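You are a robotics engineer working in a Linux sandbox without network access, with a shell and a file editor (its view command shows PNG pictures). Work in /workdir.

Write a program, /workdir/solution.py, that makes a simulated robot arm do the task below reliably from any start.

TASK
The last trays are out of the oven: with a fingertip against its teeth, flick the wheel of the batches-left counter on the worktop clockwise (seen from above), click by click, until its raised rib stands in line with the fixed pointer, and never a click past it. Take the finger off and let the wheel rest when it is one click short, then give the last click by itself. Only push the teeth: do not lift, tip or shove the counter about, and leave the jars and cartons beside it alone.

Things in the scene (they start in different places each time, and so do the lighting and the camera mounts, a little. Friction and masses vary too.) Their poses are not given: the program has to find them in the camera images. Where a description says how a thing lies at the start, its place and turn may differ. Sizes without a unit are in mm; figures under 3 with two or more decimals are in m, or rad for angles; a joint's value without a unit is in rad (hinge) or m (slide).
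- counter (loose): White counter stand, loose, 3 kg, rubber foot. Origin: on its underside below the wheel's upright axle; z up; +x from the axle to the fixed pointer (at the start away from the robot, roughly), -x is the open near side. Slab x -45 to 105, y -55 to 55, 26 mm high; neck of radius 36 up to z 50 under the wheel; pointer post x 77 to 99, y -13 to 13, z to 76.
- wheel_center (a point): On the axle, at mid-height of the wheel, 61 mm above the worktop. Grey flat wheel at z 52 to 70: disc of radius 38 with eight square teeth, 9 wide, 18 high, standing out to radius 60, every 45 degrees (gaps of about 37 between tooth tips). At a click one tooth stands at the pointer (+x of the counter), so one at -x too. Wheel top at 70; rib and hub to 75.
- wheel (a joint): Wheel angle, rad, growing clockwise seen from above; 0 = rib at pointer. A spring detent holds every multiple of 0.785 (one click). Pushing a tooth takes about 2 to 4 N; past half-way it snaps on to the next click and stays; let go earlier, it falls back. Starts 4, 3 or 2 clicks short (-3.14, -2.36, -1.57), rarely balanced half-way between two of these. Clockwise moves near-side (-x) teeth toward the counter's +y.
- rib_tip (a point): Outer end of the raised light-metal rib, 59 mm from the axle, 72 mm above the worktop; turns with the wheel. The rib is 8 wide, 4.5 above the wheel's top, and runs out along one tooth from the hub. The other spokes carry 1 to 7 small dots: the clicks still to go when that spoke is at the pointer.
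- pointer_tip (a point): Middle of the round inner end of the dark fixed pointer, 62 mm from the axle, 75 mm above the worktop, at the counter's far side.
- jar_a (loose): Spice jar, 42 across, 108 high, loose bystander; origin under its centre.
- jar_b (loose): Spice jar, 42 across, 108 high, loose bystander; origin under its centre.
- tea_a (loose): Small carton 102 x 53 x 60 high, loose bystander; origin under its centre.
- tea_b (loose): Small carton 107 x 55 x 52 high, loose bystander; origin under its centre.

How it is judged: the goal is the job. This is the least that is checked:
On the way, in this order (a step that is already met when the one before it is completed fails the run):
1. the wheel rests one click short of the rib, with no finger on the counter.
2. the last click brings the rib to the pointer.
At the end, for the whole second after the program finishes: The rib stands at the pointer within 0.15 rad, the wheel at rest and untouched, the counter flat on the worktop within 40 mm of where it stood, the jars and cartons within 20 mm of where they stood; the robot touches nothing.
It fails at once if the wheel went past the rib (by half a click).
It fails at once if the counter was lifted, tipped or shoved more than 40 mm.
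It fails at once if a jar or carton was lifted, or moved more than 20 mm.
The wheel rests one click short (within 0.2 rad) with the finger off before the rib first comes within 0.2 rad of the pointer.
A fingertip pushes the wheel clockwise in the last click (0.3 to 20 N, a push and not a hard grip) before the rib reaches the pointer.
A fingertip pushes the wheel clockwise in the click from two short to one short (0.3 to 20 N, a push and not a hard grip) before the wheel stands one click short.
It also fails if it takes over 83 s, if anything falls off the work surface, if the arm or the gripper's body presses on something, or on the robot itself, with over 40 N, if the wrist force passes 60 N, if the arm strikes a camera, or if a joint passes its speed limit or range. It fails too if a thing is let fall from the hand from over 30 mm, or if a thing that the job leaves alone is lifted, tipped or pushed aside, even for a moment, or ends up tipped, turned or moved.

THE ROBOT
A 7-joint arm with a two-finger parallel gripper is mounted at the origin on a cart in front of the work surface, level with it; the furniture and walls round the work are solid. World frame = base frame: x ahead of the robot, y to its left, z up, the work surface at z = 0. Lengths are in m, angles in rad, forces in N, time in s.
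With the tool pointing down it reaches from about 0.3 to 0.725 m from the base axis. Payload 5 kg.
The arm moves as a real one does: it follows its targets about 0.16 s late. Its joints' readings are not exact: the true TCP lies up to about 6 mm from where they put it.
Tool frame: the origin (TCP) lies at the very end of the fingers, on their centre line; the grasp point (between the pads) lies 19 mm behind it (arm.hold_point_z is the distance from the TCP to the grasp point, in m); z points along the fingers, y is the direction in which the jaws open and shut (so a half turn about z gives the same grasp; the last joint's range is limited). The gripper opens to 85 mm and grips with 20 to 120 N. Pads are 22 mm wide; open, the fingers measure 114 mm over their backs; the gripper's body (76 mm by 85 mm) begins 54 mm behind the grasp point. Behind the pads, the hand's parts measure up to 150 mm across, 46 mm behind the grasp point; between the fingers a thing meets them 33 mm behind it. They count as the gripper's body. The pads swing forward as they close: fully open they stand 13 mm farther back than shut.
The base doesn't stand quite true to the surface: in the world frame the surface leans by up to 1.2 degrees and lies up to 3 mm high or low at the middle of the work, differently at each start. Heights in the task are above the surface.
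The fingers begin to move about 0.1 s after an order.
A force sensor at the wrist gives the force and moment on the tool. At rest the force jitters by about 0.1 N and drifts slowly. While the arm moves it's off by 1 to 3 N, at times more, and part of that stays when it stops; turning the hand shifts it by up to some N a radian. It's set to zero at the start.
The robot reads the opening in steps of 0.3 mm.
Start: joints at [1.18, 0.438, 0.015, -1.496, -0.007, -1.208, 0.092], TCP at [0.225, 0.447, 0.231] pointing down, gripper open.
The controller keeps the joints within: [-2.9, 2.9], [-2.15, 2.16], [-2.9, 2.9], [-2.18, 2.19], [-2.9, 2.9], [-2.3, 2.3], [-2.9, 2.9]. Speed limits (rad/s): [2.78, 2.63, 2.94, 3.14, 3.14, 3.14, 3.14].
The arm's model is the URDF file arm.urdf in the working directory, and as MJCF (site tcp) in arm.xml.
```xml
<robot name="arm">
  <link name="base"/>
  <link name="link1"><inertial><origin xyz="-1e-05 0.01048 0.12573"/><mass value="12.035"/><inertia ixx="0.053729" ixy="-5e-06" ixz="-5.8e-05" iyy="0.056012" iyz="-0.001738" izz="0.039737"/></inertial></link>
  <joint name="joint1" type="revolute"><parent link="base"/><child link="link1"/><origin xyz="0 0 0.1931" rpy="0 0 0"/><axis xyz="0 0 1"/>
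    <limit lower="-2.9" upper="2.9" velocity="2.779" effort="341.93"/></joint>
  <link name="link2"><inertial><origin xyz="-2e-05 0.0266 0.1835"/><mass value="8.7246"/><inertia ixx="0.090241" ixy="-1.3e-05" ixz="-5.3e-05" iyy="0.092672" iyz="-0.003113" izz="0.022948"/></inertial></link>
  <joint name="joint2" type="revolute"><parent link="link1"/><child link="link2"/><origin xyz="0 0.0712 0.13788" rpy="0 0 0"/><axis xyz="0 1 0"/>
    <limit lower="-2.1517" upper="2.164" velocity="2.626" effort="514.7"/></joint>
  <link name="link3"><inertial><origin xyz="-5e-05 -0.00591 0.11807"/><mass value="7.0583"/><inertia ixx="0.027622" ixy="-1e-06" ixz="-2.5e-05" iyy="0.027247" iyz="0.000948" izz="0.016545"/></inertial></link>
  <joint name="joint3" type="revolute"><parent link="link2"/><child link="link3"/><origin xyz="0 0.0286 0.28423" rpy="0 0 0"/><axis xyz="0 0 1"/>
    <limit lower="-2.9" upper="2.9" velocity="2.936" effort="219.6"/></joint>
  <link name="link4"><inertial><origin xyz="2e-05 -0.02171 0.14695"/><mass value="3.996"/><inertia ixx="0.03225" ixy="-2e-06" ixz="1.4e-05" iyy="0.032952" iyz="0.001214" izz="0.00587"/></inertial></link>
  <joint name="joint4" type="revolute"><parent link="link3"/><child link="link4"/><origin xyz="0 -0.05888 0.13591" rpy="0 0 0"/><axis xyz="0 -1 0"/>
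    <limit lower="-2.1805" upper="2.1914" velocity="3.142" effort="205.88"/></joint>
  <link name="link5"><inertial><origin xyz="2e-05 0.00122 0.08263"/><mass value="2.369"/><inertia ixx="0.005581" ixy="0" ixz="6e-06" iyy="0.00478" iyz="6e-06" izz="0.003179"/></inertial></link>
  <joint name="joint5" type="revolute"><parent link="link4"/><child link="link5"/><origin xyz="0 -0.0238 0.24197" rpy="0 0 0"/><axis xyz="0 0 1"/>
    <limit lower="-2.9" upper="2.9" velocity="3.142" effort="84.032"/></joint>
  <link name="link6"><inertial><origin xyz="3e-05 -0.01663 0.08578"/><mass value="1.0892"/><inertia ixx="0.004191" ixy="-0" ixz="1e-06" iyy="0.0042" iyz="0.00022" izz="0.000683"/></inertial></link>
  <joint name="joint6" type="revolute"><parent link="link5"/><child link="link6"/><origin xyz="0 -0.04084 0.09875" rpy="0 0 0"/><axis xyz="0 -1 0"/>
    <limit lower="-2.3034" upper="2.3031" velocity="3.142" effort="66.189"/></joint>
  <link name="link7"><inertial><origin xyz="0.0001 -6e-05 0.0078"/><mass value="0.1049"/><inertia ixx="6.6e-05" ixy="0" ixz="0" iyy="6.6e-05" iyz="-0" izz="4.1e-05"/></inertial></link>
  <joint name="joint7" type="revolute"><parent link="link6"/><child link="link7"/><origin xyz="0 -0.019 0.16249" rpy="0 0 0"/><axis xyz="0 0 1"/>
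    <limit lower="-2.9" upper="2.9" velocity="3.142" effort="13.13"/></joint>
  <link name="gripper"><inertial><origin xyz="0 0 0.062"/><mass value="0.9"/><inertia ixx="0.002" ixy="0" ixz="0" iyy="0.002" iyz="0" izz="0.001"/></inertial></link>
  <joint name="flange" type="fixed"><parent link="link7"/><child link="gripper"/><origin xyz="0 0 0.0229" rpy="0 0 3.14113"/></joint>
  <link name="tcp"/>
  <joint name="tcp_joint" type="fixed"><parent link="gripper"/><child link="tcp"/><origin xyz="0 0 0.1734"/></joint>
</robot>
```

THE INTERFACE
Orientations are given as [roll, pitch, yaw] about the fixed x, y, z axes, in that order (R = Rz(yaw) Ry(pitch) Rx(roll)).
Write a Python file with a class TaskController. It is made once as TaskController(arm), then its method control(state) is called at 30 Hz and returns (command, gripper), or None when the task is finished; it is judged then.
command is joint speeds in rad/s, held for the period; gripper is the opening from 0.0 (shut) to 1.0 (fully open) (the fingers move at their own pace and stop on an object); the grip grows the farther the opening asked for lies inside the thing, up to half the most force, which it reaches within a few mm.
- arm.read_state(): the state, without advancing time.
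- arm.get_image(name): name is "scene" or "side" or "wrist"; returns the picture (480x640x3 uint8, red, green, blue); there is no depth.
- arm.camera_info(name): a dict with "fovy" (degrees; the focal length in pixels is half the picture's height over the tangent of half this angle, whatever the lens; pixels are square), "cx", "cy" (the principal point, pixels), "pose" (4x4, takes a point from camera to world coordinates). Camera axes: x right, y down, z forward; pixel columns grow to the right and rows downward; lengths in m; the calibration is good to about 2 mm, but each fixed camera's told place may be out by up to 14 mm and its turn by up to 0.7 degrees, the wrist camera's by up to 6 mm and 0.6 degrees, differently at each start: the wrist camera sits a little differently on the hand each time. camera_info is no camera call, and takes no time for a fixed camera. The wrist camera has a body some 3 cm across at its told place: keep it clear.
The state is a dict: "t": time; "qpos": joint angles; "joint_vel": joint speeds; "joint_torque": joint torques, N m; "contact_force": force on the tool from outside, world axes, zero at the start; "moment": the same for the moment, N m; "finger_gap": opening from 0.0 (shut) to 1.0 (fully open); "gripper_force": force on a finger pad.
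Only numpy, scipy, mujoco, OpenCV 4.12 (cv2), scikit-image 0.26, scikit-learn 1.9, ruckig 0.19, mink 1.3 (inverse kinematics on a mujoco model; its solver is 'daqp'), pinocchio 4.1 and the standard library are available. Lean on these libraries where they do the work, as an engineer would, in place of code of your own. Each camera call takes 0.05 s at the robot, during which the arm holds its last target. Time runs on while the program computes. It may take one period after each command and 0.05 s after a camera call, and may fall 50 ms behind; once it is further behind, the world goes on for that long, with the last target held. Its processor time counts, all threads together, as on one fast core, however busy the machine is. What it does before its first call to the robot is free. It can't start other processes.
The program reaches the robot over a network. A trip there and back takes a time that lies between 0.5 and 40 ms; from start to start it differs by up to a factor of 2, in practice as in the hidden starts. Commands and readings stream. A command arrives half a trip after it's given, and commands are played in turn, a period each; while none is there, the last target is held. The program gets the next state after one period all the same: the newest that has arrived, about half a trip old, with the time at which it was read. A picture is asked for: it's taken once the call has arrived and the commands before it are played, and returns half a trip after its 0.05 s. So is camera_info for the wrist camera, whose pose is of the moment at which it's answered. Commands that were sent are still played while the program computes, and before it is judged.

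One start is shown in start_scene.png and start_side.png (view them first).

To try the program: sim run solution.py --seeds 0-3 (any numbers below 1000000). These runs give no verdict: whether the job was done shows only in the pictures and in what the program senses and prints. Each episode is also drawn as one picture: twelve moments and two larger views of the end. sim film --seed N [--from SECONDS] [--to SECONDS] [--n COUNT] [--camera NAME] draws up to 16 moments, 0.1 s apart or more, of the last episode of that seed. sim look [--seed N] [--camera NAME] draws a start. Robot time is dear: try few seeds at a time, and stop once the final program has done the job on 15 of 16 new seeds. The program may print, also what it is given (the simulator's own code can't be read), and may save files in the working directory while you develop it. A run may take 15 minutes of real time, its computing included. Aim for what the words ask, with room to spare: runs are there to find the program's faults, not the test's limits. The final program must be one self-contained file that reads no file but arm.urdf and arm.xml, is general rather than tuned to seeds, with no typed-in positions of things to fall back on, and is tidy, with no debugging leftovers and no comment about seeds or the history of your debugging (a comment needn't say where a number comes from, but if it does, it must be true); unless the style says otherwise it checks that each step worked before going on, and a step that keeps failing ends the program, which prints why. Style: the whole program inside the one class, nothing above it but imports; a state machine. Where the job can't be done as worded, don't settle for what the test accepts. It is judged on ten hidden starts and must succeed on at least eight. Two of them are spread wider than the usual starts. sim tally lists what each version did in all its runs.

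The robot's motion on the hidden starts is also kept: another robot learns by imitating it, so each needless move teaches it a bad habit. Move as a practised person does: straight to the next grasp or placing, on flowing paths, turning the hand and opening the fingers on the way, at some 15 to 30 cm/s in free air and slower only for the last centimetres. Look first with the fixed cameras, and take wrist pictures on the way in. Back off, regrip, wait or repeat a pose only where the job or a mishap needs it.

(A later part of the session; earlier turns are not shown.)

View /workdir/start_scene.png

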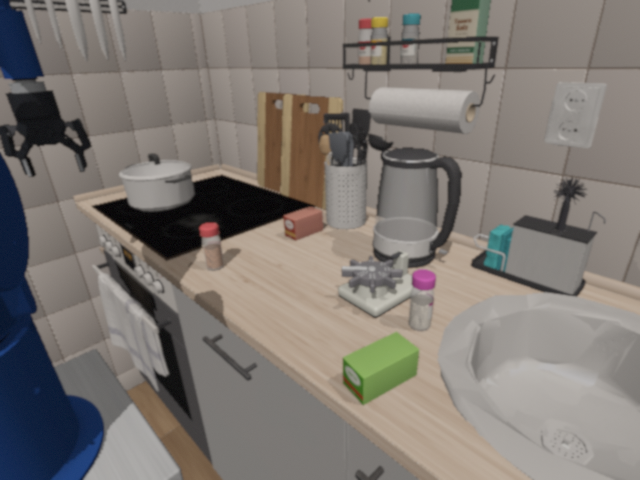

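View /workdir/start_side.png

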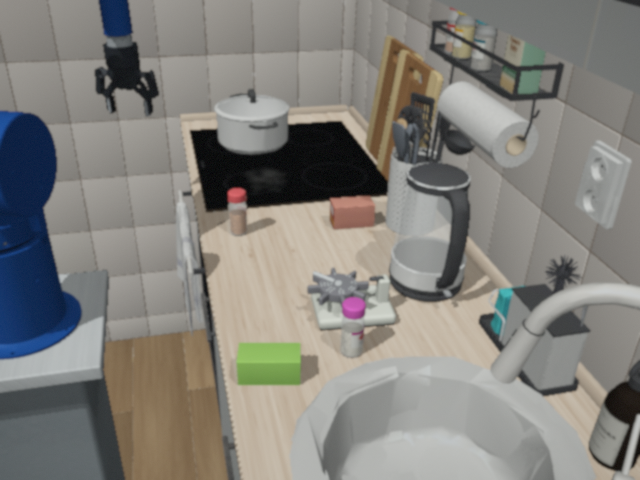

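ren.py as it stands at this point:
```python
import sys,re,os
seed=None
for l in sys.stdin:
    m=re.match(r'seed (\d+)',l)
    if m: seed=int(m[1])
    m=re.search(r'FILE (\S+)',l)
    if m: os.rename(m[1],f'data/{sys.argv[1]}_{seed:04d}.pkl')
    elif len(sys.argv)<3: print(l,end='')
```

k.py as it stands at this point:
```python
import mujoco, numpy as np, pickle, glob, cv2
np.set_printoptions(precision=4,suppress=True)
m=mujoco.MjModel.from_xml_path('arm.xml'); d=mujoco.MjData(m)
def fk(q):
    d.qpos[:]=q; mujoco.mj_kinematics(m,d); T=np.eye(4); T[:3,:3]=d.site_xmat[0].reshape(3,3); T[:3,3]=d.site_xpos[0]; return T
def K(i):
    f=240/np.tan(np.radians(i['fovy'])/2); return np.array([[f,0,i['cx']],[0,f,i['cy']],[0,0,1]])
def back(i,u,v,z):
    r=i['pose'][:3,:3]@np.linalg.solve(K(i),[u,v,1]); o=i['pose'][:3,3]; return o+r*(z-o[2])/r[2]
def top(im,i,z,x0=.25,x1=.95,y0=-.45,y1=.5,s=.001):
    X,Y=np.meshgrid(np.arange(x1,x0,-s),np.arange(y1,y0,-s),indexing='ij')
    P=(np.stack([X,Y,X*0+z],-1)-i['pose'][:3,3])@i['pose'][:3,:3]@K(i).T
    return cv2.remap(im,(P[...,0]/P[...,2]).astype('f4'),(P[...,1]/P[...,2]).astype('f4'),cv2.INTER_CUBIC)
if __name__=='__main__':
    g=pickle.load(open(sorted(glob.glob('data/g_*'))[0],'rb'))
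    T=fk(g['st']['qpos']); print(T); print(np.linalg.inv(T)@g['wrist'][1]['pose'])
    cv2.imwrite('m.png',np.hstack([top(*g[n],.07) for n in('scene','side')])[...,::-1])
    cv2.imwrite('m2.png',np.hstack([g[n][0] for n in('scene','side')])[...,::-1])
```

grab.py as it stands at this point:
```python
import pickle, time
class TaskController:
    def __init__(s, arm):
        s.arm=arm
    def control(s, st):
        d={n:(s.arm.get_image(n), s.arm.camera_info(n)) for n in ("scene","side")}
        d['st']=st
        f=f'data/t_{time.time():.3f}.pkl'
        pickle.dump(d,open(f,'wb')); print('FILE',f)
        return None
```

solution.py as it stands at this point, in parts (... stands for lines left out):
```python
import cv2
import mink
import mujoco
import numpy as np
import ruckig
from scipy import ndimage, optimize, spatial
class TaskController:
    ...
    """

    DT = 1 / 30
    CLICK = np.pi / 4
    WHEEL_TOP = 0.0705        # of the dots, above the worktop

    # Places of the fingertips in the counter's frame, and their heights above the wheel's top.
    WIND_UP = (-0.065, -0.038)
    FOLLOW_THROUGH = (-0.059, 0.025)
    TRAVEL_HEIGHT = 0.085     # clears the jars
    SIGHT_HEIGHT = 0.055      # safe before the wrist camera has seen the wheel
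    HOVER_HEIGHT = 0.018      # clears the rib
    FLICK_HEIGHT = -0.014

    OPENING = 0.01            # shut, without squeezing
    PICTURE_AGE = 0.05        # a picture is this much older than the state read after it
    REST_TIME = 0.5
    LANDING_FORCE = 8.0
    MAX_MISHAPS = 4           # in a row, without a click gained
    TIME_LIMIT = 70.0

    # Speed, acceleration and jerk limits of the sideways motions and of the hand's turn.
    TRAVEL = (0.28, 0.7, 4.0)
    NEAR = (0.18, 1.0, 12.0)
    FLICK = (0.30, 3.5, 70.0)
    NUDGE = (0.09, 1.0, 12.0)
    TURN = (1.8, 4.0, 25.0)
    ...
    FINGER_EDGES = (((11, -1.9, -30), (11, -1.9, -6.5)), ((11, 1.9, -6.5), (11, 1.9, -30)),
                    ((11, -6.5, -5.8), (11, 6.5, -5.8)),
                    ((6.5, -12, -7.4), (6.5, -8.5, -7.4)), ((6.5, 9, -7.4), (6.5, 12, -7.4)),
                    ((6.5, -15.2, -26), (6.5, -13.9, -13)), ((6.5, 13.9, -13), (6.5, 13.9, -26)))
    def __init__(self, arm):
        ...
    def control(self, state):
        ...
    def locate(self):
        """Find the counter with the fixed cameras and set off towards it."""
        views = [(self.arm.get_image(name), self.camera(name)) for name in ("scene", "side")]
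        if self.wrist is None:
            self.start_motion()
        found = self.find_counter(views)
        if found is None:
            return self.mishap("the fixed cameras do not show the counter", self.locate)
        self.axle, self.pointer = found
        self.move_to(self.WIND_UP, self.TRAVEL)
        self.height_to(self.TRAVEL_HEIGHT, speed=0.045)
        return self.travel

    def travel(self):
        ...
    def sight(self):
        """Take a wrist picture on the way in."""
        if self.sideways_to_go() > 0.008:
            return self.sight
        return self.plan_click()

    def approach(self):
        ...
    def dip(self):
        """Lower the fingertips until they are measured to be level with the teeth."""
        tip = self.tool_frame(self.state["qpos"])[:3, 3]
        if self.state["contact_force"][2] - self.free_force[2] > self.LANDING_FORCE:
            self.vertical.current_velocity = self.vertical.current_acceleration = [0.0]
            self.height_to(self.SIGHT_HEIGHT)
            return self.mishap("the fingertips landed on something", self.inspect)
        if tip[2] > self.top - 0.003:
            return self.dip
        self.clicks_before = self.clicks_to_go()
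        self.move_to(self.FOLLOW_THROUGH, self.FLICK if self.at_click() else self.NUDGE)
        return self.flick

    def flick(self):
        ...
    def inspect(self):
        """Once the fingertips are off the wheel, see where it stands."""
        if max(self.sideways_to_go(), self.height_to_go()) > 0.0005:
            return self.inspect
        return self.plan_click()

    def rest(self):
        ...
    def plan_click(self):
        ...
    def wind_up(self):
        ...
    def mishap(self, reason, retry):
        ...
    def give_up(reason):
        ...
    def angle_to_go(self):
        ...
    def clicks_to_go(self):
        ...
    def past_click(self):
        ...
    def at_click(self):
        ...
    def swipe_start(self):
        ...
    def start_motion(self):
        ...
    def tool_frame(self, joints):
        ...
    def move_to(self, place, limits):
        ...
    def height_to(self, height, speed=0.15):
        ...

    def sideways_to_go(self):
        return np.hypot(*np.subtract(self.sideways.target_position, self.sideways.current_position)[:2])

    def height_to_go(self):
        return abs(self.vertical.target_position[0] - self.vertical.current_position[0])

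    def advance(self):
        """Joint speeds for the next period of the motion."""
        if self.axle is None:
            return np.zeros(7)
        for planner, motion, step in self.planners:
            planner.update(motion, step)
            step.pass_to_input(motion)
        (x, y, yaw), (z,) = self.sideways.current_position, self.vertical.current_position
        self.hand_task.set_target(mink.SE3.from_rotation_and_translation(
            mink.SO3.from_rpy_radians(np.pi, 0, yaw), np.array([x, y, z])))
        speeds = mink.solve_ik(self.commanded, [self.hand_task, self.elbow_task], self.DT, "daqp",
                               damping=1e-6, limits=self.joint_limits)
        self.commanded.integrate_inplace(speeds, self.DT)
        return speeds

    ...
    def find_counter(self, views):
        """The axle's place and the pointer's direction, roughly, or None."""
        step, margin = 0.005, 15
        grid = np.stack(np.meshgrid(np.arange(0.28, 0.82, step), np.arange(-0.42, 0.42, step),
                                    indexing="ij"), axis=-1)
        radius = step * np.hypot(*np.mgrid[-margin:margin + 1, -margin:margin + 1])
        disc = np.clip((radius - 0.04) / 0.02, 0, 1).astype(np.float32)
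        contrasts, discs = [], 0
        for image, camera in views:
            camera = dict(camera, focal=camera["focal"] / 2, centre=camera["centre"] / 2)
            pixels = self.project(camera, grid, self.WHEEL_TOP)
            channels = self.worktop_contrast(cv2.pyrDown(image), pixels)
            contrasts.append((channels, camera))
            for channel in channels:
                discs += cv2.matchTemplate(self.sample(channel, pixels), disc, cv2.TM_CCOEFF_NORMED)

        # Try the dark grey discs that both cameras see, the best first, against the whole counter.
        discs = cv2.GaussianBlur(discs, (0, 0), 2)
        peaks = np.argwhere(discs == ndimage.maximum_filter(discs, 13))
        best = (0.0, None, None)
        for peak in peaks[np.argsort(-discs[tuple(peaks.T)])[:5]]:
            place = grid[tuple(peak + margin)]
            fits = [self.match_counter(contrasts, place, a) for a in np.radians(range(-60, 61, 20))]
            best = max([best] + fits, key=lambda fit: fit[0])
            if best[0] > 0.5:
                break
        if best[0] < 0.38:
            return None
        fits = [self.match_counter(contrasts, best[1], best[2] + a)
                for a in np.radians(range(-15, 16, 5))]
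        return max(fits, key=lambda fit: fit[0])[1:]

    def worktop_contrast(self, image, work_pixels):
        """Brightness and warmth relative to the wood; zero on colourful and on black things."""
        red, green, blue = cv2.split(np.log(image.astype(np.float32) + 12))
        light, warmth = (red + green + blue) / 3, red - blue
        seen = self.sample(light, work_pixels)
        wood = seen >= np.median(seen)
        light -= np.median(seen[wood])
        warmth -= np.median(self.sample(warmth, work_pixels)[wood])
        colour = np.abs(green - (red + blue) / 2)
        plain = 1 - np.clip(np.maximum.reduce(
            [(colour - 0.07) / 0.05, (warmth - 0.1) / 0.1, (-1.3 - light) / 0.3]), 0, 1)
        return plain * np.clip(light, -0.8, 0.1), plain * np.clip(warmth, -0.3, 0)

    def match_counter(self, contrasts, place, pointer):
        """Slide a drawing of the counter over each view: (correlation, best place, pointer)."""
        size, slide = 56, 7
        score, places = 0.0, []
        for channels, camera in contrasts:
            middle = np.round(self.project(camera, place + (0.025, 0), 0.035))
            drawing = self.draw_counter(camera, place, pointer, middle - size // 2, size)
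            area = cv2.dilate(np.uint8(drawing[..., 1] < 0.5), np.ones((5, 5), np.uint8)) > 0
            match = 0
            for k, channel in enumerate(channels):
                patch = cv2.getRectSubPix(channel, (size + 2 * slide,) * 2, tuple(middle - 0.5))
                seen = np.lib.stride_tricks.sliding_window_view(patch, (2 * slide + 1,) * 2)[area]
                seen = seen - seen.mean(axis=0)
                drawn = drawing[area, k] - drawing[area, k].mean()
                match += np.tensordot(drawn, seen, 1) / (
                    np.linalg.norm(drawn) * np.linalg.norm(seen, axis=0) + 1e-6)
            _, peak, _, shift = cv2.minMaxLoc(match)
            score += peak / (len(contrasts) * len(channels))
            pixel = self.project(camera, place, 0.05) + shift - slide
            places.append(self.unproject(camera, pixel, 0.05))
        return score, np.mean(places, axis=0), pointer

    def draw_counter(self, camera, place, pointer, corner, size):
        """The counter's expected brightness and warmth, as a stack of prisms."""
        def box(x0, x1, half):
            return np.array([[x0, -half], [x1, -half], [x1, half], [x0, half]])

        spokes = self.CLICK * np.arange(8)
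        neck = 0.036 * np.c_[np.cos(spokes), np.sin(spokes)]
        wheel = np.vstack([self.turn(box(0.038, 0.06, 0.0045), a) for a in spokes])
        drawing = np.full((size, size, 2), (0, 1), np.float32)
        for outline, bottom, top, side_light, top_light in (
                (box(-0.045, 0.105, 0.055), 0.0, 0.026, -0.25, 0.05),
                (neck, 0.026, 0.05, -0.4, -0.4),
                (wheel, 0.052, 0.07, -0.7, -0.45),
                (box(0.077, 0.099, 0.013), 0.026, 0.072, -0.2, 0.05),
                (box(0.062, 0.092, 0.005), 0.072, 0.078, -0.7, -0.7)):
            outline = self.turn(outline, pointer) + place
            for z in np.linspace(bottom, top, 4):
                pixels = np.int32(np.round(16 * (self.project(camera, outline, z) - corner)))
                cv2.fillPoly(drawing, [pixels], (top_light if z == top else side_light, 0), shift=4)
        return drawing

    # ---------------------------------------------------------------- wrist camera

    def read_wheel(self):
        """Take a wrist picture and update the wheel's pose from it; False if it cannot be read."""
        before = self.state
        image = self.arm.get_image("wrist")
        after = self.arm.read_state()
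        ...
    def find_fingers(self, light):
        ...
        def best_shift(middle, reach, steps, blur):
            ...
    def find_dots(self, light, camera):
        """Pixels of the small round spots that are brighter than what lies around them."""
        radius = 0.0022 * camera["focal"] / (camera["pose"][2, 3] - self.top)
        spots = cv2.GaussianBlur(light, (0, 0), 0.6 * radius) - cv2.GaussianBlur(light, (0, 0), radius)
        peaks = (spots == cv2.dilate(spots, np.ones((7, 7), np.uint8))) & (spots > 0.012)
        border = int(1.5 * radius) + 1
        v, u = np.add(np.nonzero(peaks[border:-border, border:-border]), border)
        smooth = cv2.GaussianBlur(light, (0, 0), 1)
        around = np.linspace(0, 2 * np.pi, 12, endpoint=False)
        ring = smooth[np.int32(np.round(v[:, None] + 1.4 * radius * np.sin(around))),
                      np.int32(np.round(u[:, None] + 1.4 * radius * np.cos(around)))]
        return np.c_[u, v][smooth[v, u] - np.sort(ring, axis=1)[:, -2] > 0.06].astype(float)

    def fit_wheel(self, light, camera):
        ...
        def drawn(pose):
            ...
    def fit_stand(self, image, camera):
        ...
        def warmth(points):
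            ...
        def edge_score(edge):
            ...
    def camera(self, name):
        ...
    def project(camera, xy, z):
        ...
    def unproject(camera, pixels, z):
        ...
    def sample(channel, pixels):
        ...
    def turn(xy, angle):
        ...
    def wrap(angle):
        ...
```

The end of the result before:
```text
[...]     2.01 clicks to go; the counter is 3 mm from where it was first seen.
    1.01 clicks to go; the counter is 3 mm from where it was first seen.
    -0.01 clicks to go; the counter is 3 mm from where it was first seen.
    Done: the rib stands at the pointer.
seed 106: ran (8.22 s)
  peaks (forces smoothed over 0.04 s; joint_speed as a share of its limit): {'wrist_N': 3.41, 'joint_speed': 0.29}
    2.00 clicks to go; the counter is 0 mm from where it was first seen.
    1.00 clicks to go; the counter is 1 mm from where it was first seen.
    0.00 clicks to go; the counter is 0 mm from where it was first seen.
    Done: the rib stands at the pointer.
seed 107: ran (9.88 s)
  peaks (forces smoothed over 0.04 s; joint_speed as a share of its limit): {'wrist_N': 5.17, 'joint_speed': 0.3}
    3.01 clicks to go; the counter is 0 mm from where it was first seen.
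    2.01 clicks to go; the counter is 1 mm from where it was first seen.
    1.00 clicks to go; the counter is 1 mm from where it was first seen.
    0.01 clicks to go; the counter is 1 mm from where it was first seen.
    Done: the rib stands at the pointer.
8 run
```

```bash
cd /workdir; python mk.py False; sim run dev.py --seeds 100-100 | python ren.py r | grep -v -e drawn -e printed -e "clicks to go"; OMP_NUM_THREADS=1 python off2.py 'data/r_0100.pkl' 8 | head -1; python -c "
from k import *
g=pickle.load(open('data/r_0100.pkl','rb')); print(g['pics'][0]['prior'])
cv2.imwrite('m.png',np.hstack([p['im'] for p in g['pics'][:3]])[...,::-1])"
```

View /workdir/m.png

```text
seed 100: ran (8.54 s, 0.06 s of it while the program computed)
  peaks (forces smoothed over 0.04 s; joint_speed as a share of its limit): {'wrist_N': 4.75, 'joint_speed': 0.4}
    2.48 sight False [582.8   4.6] 70.5  [ 3.9  1.  -3.2]
    Trying again: the wrist camera cannot read the wheel.
    3.04 inspect True [580.2  19.9] 72.1 ptr -44.0 togo 2.030 [ 3.9  1.  -3.2]
    4.73 inspect True [579.8  18.2] 73.7 ptr -43.0 togo 1.004 
    5.26 rest True [579.2  18.3] 71.9 ptr -43.0 togo 1.006 
    7.18 inspect True [579.1  18.5] 72.9 ptr -43.0 togo 0.007 
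    Done: the rib stands at the pointer.
1 run
fing 0.64 [((9, 12), None, None), ((16, 26), 0.65, 2.03), ((18, 27), 0.48, 1.0), ((18, 28), 0.5, 1.01), ((18, 28), 0.56, 0.01)]
(array([0.5828, 0.0046]), 0.0705, np.float64(-0.7853981633974483))
```

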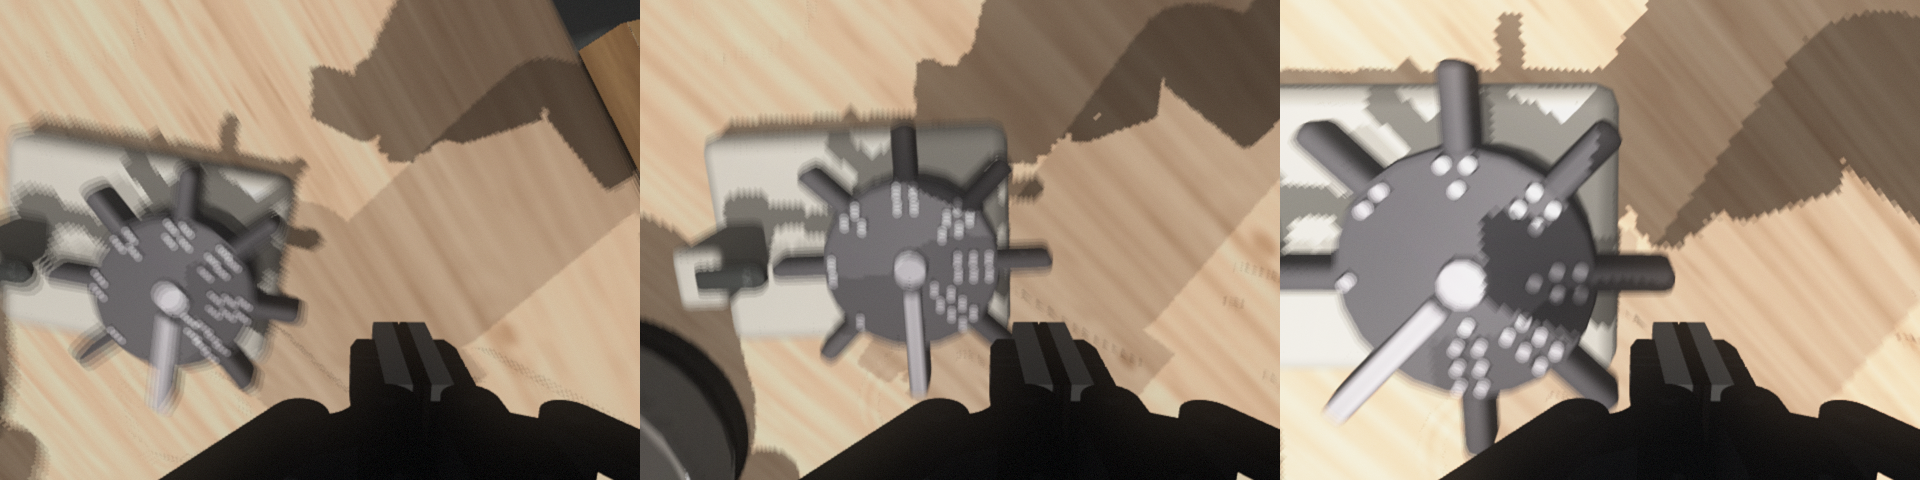

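```bash
cd /workdir; python - <<'E'
s=open('solution.py').read()
def rep(a,b):
    global s
    assert a in s,a; s=s.replace(a,b)
rep("    WIND_UP = (-0.065, -0.038)\n","    SIGHT_PLACE = (-0.065, -0.022)\n    WIND_UP = (-0.065, -0.038)\n")
rep("self.move_to(self.WIND_UP, self.TRAVEL)","self.move_to(self.SIGHT_PLACE, self.TRAVEL)")
rep("    REST_TIME = 0.5\n","    PICTURE_SPEED = 0.08      # sideways, above which the dots may smear\n    REST_TIME = 0.5\n")
rep("if self.sideways_to_go() > 0.008:","if self.sideways_to_go() > 0.008 or not self.steady():")
rep("self.height_to_go()) > 0.0005:","self.height_to_go()) > 0.0005 or not self.steady():")
rep("    def advance(self):",'''    def steady(self):
        """Whether the hand really moves slowly enough for a sharp wrist picture."""
        self.measured.update(self.state["qpos"])
        twist = self.measured.get_frame_jacobian("tcp", "site") @ self.state["joint_vel"]
        return np.hypot(twist[0], twist[1]) < self.PICTURE_SPEED

    def advance(self):''')
rep("np.sort(ring, axis=1)[:, -2]","np.sort(ring, axis=1)[:, -4]")
rep("Pixels of the small round spots that are brighter than what lies around them.","Pixels of the small spots that are brighter than most of what lies around them.")
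rep("lets","lets") if "lets" in s else None
rep("Lower the fingertips until they are measured to be level with the teeth.","Lower the fingertips, and swipe once they are measured to be below the teeth's top.")
open('solution.py','w').write(s)
E
OMP_NUM_THREADS=1 python off2.py 'data/r_0*.pkl' 9; sim run solution.py --seeds 100-100 | grep -v -e drawn -e printed
```

```text
fing 0.75 [((18, 28), 0.63, 2.01), ((17, 26), 0.49, 1.01), ((18, 26), 0.55, 1.0), ((18, 27), 0.55, 0.01)]
fing 0.62 [((18, 28), 0.6, 3.45), ((18, 28), 0.5, 3.01), ((18, 28), 0.47, 2.01), ((18, 28), 0.49, 1.0), ((18, 28), 0.51, 0.99), ((19, 28), 0.53, 0.01)]
fing 0.75 [((19, 28), 0.61, 3.02), ((19, 28), 0.49, 1.99), ((18, 27), 0.48, 0.99), ((17, 27), 0.53, 1.02), ((17, 26), 0.57, -0.0)]
fing 0.69 [((18, 28), 0.5, 4.01), ((17, 24), 0.44, 3.0), ((16, 25), 0.44, 2.0), ((16, 23), 0.44, 1.0), ((17, 26), 0.47, 1.01), ((18, 27), 0.48, 0.01)]
fing 0.64 [((18, 28), 0.49, 3.01), ((18, 27), 0.36, 1.98), ((18, 28), 0.39, 0.99), ((18, 28), 0.4, 1.0), ((18, 28), 0.39, -0.01)]
fing 0.75 [((19, 28), 0.52, 3.97), ((18, 28), 0.44, 2.97), ((18, 27), 0.43, 1.97), ((18, 28), 0.43, 0.97), ((18, 27), 0.43, 0.97), ((18, 28), 0.43, -0.03)]
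fing 0.75 [((18, 28), 0.52, 2.0), ((18, 28), 0.43, 1.02), ((18, 28), 0.46, 1.0), ((18, 28), 0.47, -0.01)]
fing 0.68 [((19, 28), 0.55, 3.5), ((18, 28), 0.47, 3.01), ((19, 28), 0.47, 2.0), ((17, 27), 0.47, 1.0), ((18, 28), 0.49, 1.0), ((19, 28), 0.51, -0.0)]
fing 0.64 [((11, 15), 0.57, 2.02), ((16, 26), 0.65, 2.03), ((18, 28), 0.48, 1.0), ((18, 28), 0.5, 1.01), ((18, 28), 0.56, 0.01)]
blur 47 unread 1 wrong 0 [(12, None)]
dim 47 unread 1 wrong 0 [(14, None)]
bright 47 unread 0 wrong 0 []
haze 47 unread 0 wrong 0 []
seed 100: ran (8.06 s)
  peaks (forces smoothed over 0.04 s; joint_speed as a share of its limit): {'wrist_N': 5.18, 'joint_speed': 0.4}
    2.05 clicks to go; the counter is 0 mm from where it was first seen.
    1.01 clicks to go; the counter is 1 mm from where it was first seen.
    0.01 clicks to go; the counter is 1 mm from where it was first seen.
    Done: the rib stands at the pointer.
1 run
```

```bash
cd /workdir; sim run solution.py --seeds 200-215 > final.txt; grep -v -e drawn -e printed final.txt | sed -e 's/ clicks to go; the counter is /@/; s/ from where it was first seen.//; s/  peaks.*{/{/' | tr -d '\n' | sed 's/seed /\nseed /g; s/  */ /g'; echo; grep drawn final.txt | head -3
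```

```text

seed 200: ran (9.8 s, 0.12 s of it while the program computed){'wrist_N': 4.37, 'joint_speed': 0.38} 3.02@0 mm 2.02@1 mm 1.02@1 mm -0.02@1 mm Done: the rib stands at the pointer.
seed 201: ran (10.01 s, 0.12 s of it while the program computed){'wrist_N': 3.64, 'joint_speed': 0.41} 2.63@0 mm 2.02@1 mm 1.01@1 mm -0.01@0 mm Done: the rib stands at the pointer.
seed 202: ran (11.89 s, 0.14 s of it while the program computed){'wrist_N': 4.94, 'joint_speed': 0.28} 3.50@0 mm 3.00@1 mm 2.00@1 mm 1.00@1 mm -0.00@1 mm Done: the rib stands at the pointer.
seed 203: ran (11.57 s, 0.06 s of it while the program computed){'wrist_N': 4.45, 'joint_speed': 0.4} 3.39@0 mm 3.02@0 mm 2.02@0 mm 1.02@0 mm -0.00@0 mm Done: the rib stands at the pointer.
seed 204: ran (11.68 s, 0.13 s of it while the program computed){'wrist_N': 3.93, 'joint_speed': 0.39} 4.00@0 mm 3.00@1 mm 2.00@1 mm 1.00@1 mm -0.02@1 mm Done: the rib stands at the pointer.
seed 205: ran (9.7 s, 0.05 s of it while the program computed){'wrist_N': 4.64, 'joint_speed': 0.38} 3.01@0 mm 2.01@1 mm 1.01@1 mm -0.01@0 mm Done: the rib stands at the pointer.
seed 206: ran (8.16 s){'wrist_N': 4.24, 'joint_speed': 0.28} 2.03@0 mm 1.02@1 mm -0.00@1 mm Done: the rib stands at the pointer.
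seed 207: ran (7.92 s){'wrist_N': 3.95, 'joint_speed': 0.41} 2.02@0 mm 1.00@1 mm -0.00@0 mm Done: the rib stands at the pointer.
seed 208: ran (7.82 s, 0.12 s of it while the program computed){'wrist_N': 4.85, 'joint_speed': 0.36} 2.01@0 mm 1.00@0 mm -0.01@0 mm Done: the rib stands at the pointer.
seed 209: ran (11.58 s, 0.11 s of it while the program computed){'wrist_N': 5.9, 'joint_speed': 0.39} 4.02@0 mm 3.01@0 mm 2.01@1 mm 1.01@0 mm 0.01@0 mm Done: the rib stands at the pointer.
seed 210: ran (11.73 s, 0.12 s of it while the program computed){'wrist_N': 4.1, 'joint_speed': 0.37} 4.03@0 mm 3.03@1 mm 2.03@1 mm 1.03@1 mm 0.01@0 mm Done: the rib stands at the pointer.
seed 211: ran (11.2 s, 0.11 s of it while the program computed){'wrist_N': 4.55, 'joint_speed': 0.28} 3.40@0 mm 3.00@0 mm 2.00@0 mm 1.00@0 mm -0.02@1 mm Done: the rib stands at the pointer.
seed 212: ran (11.52 s){'wrist_N': 6.1, 'joint_speed': 0.28} 4.01@0 mm 3.01@1 mm 2.01@1 mm 1.00@1 mm 0.00@2 mm Done: the rib stands at the pointer.
seed 213: ran (9.67 s, 0.05 s of it while the program computed){'wrist_N': 4.05, 'joint_speed': 0.38} 3.01@0 mm 2.01@0 mm 1.01@1 mm -0.01@0 mm Done: the rib stands at the pointer.
seed 214: ran (2.6 s, 0.58 s of it while the program computed){'wrist_N': 0.11, 'joint_speed': 0.0} Trying again: the fixed cameras do not show the counter. Trying again: the fixed cameras do not show the counter. Trying again: the fixed cameras do not show the counter. Trying again: the fixed cameras do not show the counter. Giving up: the fixed cameras do not show the counter.
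seed 215: ran (2.53 s, 0.51 s of it while the program computed){'wrist_N': 0.12, 'joint_speed': 0.0} Trying again: the fixed cameras do not show the counter. Trying again: the fixed cameras do not show the counter. Trying again: the fixed cameras do not show the counter. Trying again: the fixed cameras do not show the counter. Giving up: the fixed cameras do not show the counter.16 run
seed 200 drawn, picture: /workdir/pics/film_80_200.png
seed 201 drawn, picture: /workdir/pics/film_80_201.png
seed 202 drawn, picture: /workdir/pics/film_80_202.png
```

```bash
cd /workdir; sim run grab.py --seeds 214-215 | python ren.py g q; cat > co.py <<'E'
from k import *
import sys,time
src=open('solution.py').read().replace("            best = max([best] + fits","            b=max(fits,key=lambda f:f[0]); self.dbg.append((round(float(b[0]),2),place.round(2).tolist()))\n            best = max([best] + fits")
if len(sys.argv)>2: src=src.replace("if best[0] > 0.5","if best[0] > 5")
exec(src)
class A:
    def camera_info(s,n): return s.ci
a=A(); t=TaskController(a)
def cam(ci): a.ci=ci; return t.camera('x')
for f in sorted(glob.glob(sys.argv[1])):
    g=pickle.load(open(f,'rb')); t.dbg=[]; t0=time.process_time(); r=t.find_counter([(g[n][0],cam(g[n][1])) for n in('scene','side')])
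    print(f[-8:-4],r and (r[0].round(3).tolist(),round(np.degrees(r[1]))),t.dbg if 'v' in sys.argv[2:] else [d[0] for d in t.dbg],'%.2fs'%(time.process_time()-t0))
E
OMP_NUM_THREADS=1 python co.py 'data/g_02*' v; python -c "
from k import *
G=[pickle.load(open(f,'rb')) for f in sorted(glob.glob('data/g_02*'))]
cv2.imwrite('m.png',np.vstack([np.hstack([g[n][0] for n in ('scene','side')]) for g in G])[...,::-1])"
```

View /workdir/m.png

```text
0214 None [(0.35, [0.61, 0.02]), (0.28, [0.74, -0.11]), (0.21, [0.54, 0.24]), (0.21, [0.48, 0.34]), (0.18, [0.62, -0.22])] 0.27s
0215 None [(0.37, [0.58, -0.11]), (0.29, [0.7, -0.1]), (0.24, [0.46, 0.31]), (0.21, [0.74, 0.13]), (0.18, [0.44, 0.22])] 0.25s
```

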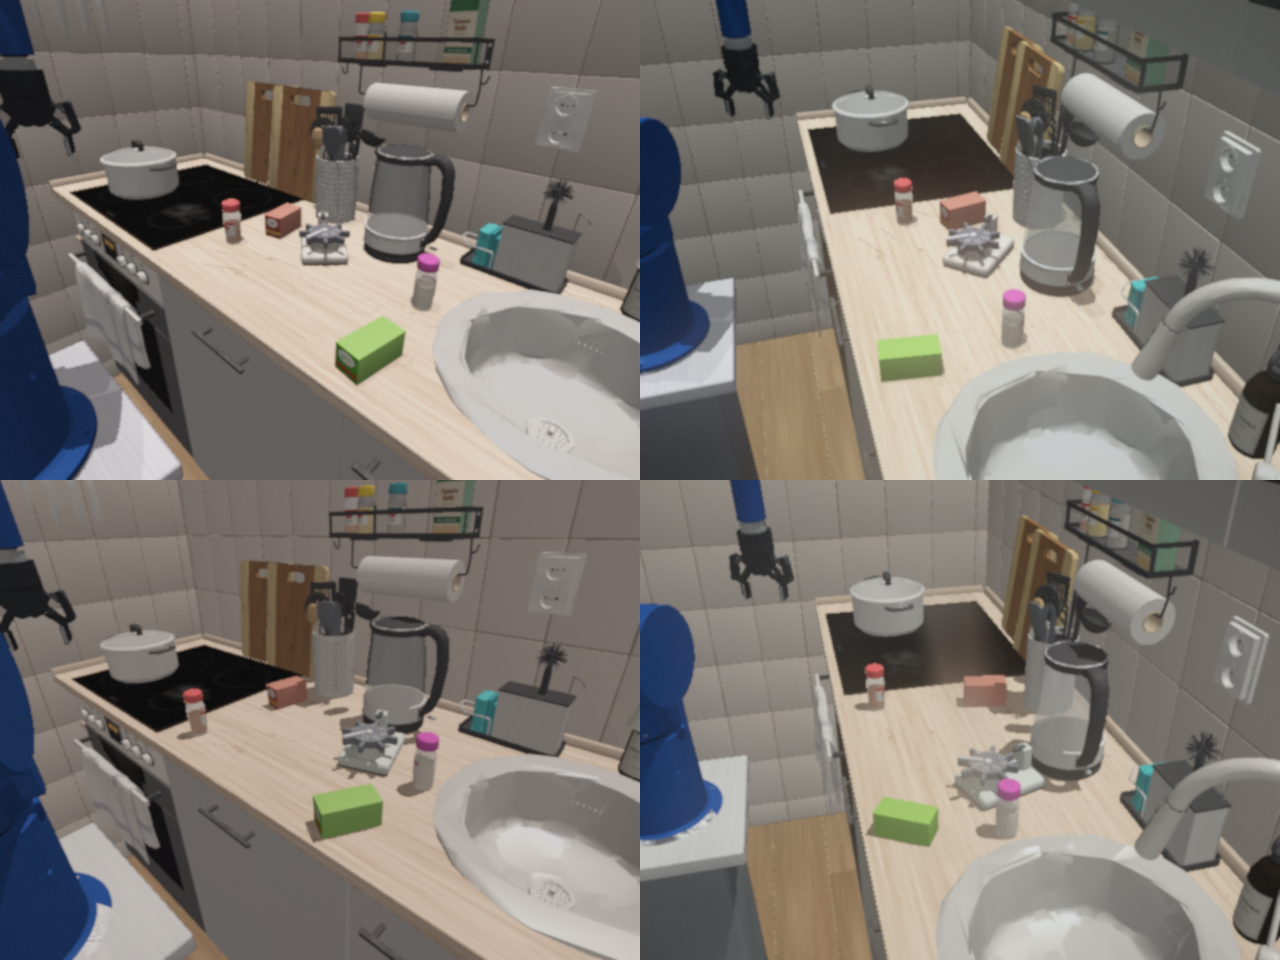

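```bash
cd /workdir; cat > cv.py <<'E'
from k import *
from solution import TaskController as TC
class A:
    def camera_info(s,n): return s.ci
a=A(); t=TC(a)
def cam(ci): a.ci=ci; return t.camera('x')
rows=[]
for sd,pl in ((214,[.61,.02]),(215,[.58,-.11]),(17,[.57,-.11])):
    g=pickle.load(open(f'data/g_{sd:04d}.pkl','rb')); C=[]; pl=np.array(pl)
    grid=np.stack(np.meshgrid(np.arange(0.28,0.82,.005),np.arange(-0.42,0.42,.005),indexing="ij"),axis=-1)
    for n in('scene','side'):
        c=cam(g[n][1]); c=dict(c,focal=c['focal']/2,centre=c['centre']/2); C.append((t.worktop_contrast(cv2.pyrDown(g[n][0]),t.project(c,grid,.07)),c))
    F=[t.match_counter(C,pl,np.radians(x)) for x in range(-60,71,10)]; print(sd,np.round([f[0] for f in F],2)); b=max(F,key=lambda f:f[0]); print(b)
    row=[]
    for (ch,c),n in zip(C,('scene','side')):
        m=np.round(t.project(c,b[1]+(.025,0),.035)); d=t.draw_counter(c,b[1],b[2],m-28,56)
        cr=lambda x:cv2.getRectSubPix(x,(56,56),tuple(m-.5))
        row+=[cr(cv2.pyrDown(g[n][0]))]+[np.dstack([np.clip(x,0,1)*255]*3).astype('u1') for x in (cr(ch[0])+.85,d[...,0]+.85,cr(ch[1])/.3+1)]
    rows.append(np.hstack(row))
cv2.imwrite('m.png',cv2.resize(np.vstack(rows),None,fx=4,fy=4,interpolation=cv2.INTER_NEAREST)[...,::-1])
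E
python cv.py
```

View /workdir/m.png

```text
214 [0.25 0.26 0.24 0.24 0.26 0.27 0.3  0.29 0.32 0.33 0.35 0.37 0.33 0.33]
(0.3660680204629898, array([0.6317, 0.0625]), np.float64(0.8726646259971648))
215 [0.27 0.28 0.31 0.32 0.33 0.34 0.33 0.37 0.4  0.36 0.33 0.34 0.36 0.37]
(0.3976733088493347, array([ 0.6202, -0.0774]), np.float64(0.3490658503988659))
17 [0.42 0.39 0.4  0.47 0.55 0.51 0.44 0.43 0.45 0.44 0.38 0.4  0.44 0.46]
(0.5490850806236267, array([ 0.5699, -0.1062]), np.float64(-0.3490658503988659))
```

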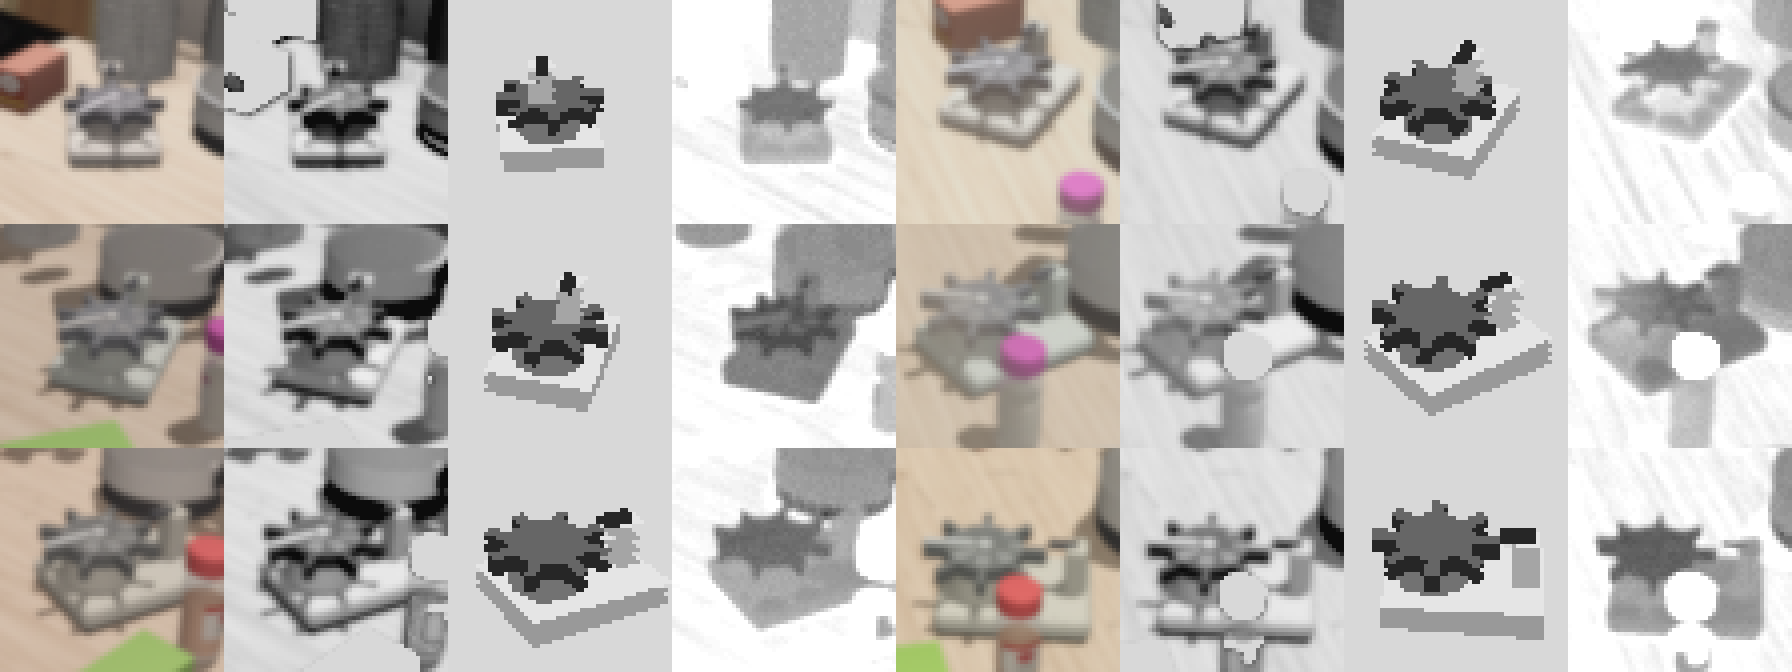

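```bash
cd /workdir; sim run grab.py --seeds 300-339 | python ren.py g q; cp solution.py v1.py; python - <<'E'
s=open('solution.py').read()
def between(a,b,new):
    global s
    i=s.index(a); j=s.index(b,i); s=s[:i]+new+s[j:]
between("            fits = [self.match_counter(contrasts, place, a)","    def worktop_contrast",'''            place = self.best_match(contrasts, place, (-35, 0, 35))[1]
            fit = self.best_match(contrasts, place, range(-60, 61, 15))
            best = max(best, fit, key=lambda fit: fit[0])
            if best[0] > 0.55:
                break
        if best[0] < 0.38:
            return None
        return self.best_match(contrasts, best[1], np.degrees(best[2]) + np.arange(-10, 11, 5))[1:]

    def best_match(self, contrasts, place, degrees):
        return max((self.match_counter(contrasts, place, pointer) for pointer in np.radians(degrees)),
                   key=lambda fit: fit[0])

''')
between("        drawing = np.full(","    # ---------------------------------------------------------------- wrist",'''        fine = 3
        drawing = np.full((fine * size, fine * size, 2), (0, 1), np.float32)
        for outline, bottom, top, side_light, top_light, warmth in (
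                (box(-0.044, 0.104, 0.054), 0.0, 0.025, -0.3, 0.0, 0.3),
                (box(0.077, 0.099, 0.013), 0.026, 0.072, -0.3, 0.0, 0.3),
                (neck, 0.026, 0.05, -0.5, -0.5, 0.3),
                (wheel, 0.052, 0.07, -0.7, -0.35, 0.0),
                (box(0.062, 0.092, 0.005), 0.072, 0.078, -0.7, -0.7, 0.0)):
            outline = self.turn(outline, pointer) + place
            for z in np.linspace(bottom, top, 5):
                pixels = fine * (self.project(camera, outline, z) - corner + 0.5)
                cv2.fillPoly(drawing, [np.int32(pixels)], (top_light if z == top else side_light, warmth))
        return cv2.resize(drawing, (size, size), interpolation=cv2.INTER_AREA)

''')
s=s.replace("drawing[..., 1] < 0.5","drawing[..., 1] < 0.7")
open('solution.py','w').write(s)
c=open('co.py').read()
i=c.index("src=open"); j=c.index("exec(src)")
c=c[:i]+'''src=open('solution.py').read().replace("            best = max(best, fit,","            self.dbg.append((round(float(fit[0]),2),fit[1].round(2).tolist()))\\n            best = max(best, fit,")
if len(sys.argv)>2: src=src.replace("if best[0] > 0.55","if best[0] > 5")
'''+c[j:]
open('co.py','w').write(c)
E
OMP_NUM_THREADS=1 python co.py 'data/g_*' all
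```

```text
0000 ([0.494, 0.026], -20) [0.82, 0.15, 0.09, 0.38, 0.08] 0.93s
0001 ([0.579, 0.031], 10) [0.72, 0.33, 0.39, 0.36, 0.31] 0.93s
0002 ([0.548, 0.044], -35) [0.73, 0.3, 0.32, 0.3, 0.13] 0.94s
0003 ([0.525, 0.027], -10) [0.81, 0.29, 0.26, 0.35, 0.15] 0.90s
0004 ([0.601, 0.13], -20) [0.75, 0.36, 0.17, 0.1, 0.36] 0.97s
0005 ([0.529, 0.159], 15) [0.79, 0.39, 0.18, 0.74, 0.38] 0.90s
0006 ([0.572, 0.031], -15) [0.83, 0.38, 0.38, 0.11, 0.15] 0.94s
0007 ([0.569, 0.177], 10) [0.73, 0.22, 0.31, 0.25, 0.31] 0.89s
0008 ([0.536, 0.056], 20) [0.77, 0.2, 0.33, 0.27, 0.16] 0.96s
0009 ([0.497, -0.049], 20) [0.67, 0.34, 0.37, 0.38, 0.17] 0.97s
0010 ([0.565, 0.017], -25) [0.76, 0.13, 0.1, 0.33, 0.21] 1.02s
0011 ([0.525, 0.067], -40) [0.66, 0.36, 0.35, 0.2, 0.27] 1.13s
0012 ([0.573, 0.174], -5) [0.73, 0.43, 0.28, 0.28, 0.41] 1.00s
0013 ([0.505, 0.025], -5) [0.86, 0.27, 0.39, 0.41, 0.15] 1.18s
0014 ([0.508, 0.09], 5) [0.79, 0.31, 0.21, 0.23, 0.21] 1.22s
0015 ([0.529, 0.109], -40) [0.78, 0.2, 0.39, 0.15, 0.37] 1.08s
0016 ([0.472, 0.045], 5) [0.81, 0.36, 0.38, 0.36, 0.09] 1.04s
0017 ([0.57, -0.109], -20) [0.65, 0.36, 0.35, 0.35, 0.3] 1.12s
0018 ([0.535, 0.074], -15) [0.84, 0.36, 0.38, 0.19, 0.17] 1.02s
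0019 ([0.548, 0.2], -20) [0.77, 0.34, 0.32, 0.38, 0.3] 0.94s
0214 ([0.647, 0.079], 45) [0.73, 0.37, 0.24, 0.3, 0.14] 0.91s
0215 ([0.625, -0.072], 20) [0.55, 0.43, 0.26, 0.3, 0.26] 0.90s
0300 ([0.556, 0.109], 20) [0.79, 0.44, 0.28, 0.17, 0.41] 0.91s
0301 ([0.534, -0.088], 30) [0.72, 0.38, 0.21, 0.34, 0.18] 0.89s
0302 ([0.624, 0.105], -15) [0.71, 0.22, 0.39, 0.17, 0.38] 0.83s
0303 ([0.463, 0.04], -30) [0.81, 0.38, 0.18, 0.37, 0.25] 0.82s
0304 ([0.5, 0.042], 0) [0.82, 0.3, 0.35, 0.28, 0.23] 0.85s
0305 ([0.571, -0.004], 20) [0.83, 0.35, 0.14, 0.23, 0.25] 0.95s
0306 ([0.582, -0.101], 15) [0.67, 0.25, 0.32, 0.36, 0.31] 0.81s
0307 ([0.489, 0.139], 45) [0.73, 0.33, 0.37, 0.18, 0.14] 0.88s
0308 ([0.599, 0.111], -5) [0.76, 0.39, 0.41, 0.1, 0.43] 0.94s
0309 ([0.578, -0.153], -10) [0.74, 0.37, 0.29, 0.36, 0.14] 0.89s
0310 ([0.513, 0.081], 10) [0.74, 0.22, 0.21, 0.37, 0.31] 1.01s
0311 ([0.523, 0.098], 40) [0.7, 0.37, 0.34, 0.27, 0.24] 0.93s
0312 ([0.503, -0.05], -20) [0.83, 0.37, 0.37, 0.18, 0.32] 0.96s
0313 ([0.566, 0.087], 5) [0.82, 0.42, 0.22, 0.83, 0.24] 1.06s
0314 ([0.56, 0.033], 10) [0.85, 0.17, 0.17, 0.38, 0.25] 1.07s
0315 ([0.573, 0.024], -10) [0.81, 0.37, 0.41, 0.16, 0.14] 1.09s
0316 ([0.529, -0.106], 20) [0.68, 0.3, 0.21, 0.57, 0.32] 1.02s
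0317 ([0.557, 0.027], 25) [0.72, 0.35, 0.17, 0.46, 0.19] 0.91s
0318 ([0.574, 0.073], -30) [0.79, 0.32, 0.39, 0.19, 0.38] 0.95s
0319 ([0.569, -0.034], -15) [0.7, 0.4, 0.33, 0.34, 0.13] 0.91s
0320 ([0.553, 0.052], 30) [0.83, 0.34, 0.14, 0.25, 0.35] 0.98s
0321 ([0.553, 0.109], -5) [0.8, 0.22, 0.36, 0.38, 0.4] 0.90s
0322 ([0.524, 0.09], -5) [0.76, 0.34, 0.38, 0.56, 0.14] 0.96s
0323 ([0.59, 0.137], 0) [0.77, 0.29, 0.33, 0.24, 0.36] 1.00s
0324 ([0.497, -0.014], 10) [0.72, 0.36, 0.17, 0.32, 0.38] 0.96s
0325 ([0.544, 0.105], 40) [0.72, 0.25, 0.34, 0.3, 0.13] 0.97s
0326 ([0.492, -0.042], -5) [0.79, 0.34, 0.33, 0.38, 0.35] 0.93s
0327 ([0.494, -0.133], -40) [0.73, 0.39, 0.38, 0.4, 0.2] 1.00s
0328 ([0.565, 0.097], 30) [0.87, 0.4, 0.2, 0.23, 0.4] 1.06s
0329 ([0.568, -0.112], 30) [0.77, 0.37, 0.33, 0.16, 0.29] 1.12s
0330 ([0.586, 0.149], -10) [0.75, 0.33, 0.14, 0.13, 0.25] 1.23s
0331 ([0.539, -0.124], 5) [0.7, 0.34, 0.29, 0.32, 0.22] 1.14s
0332 ([0.576, 0.129], 15) [0.73, 0.27, 0.39, 0.24, 0.34] 1.14s
0333 ([0.512, 0.132], 15) [0.81, 0.39, 0.13, 0.28, 0.28] 1.28s
0334 ([0.611, 0.107], 0) [0.62, 0.38, 0.38, 0.38, 0.18] 1.12s
0335 ([0.48, 0.068], 10) [0.63, 0.32, 0.32, 0.36, 0.21] 1.07s
0336 ([0.574, 0.018], -20) [0.77, 0.4, 0.3, 0.11, 0.39] 1.16s
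0337 ([0.481, -0.042], 20) [0.79, 0.37, 0.41, 0.3, 0.36] 1.11s
0338 ([0.478, -0.029], 15) [0.83, 0.39, 0.14, 0.31, 0.32] 1.06s
0339 ([0.531, 0.079], 40) [0.81, 0.39, 0.26, 0.39, 0.38] 0.97s
```

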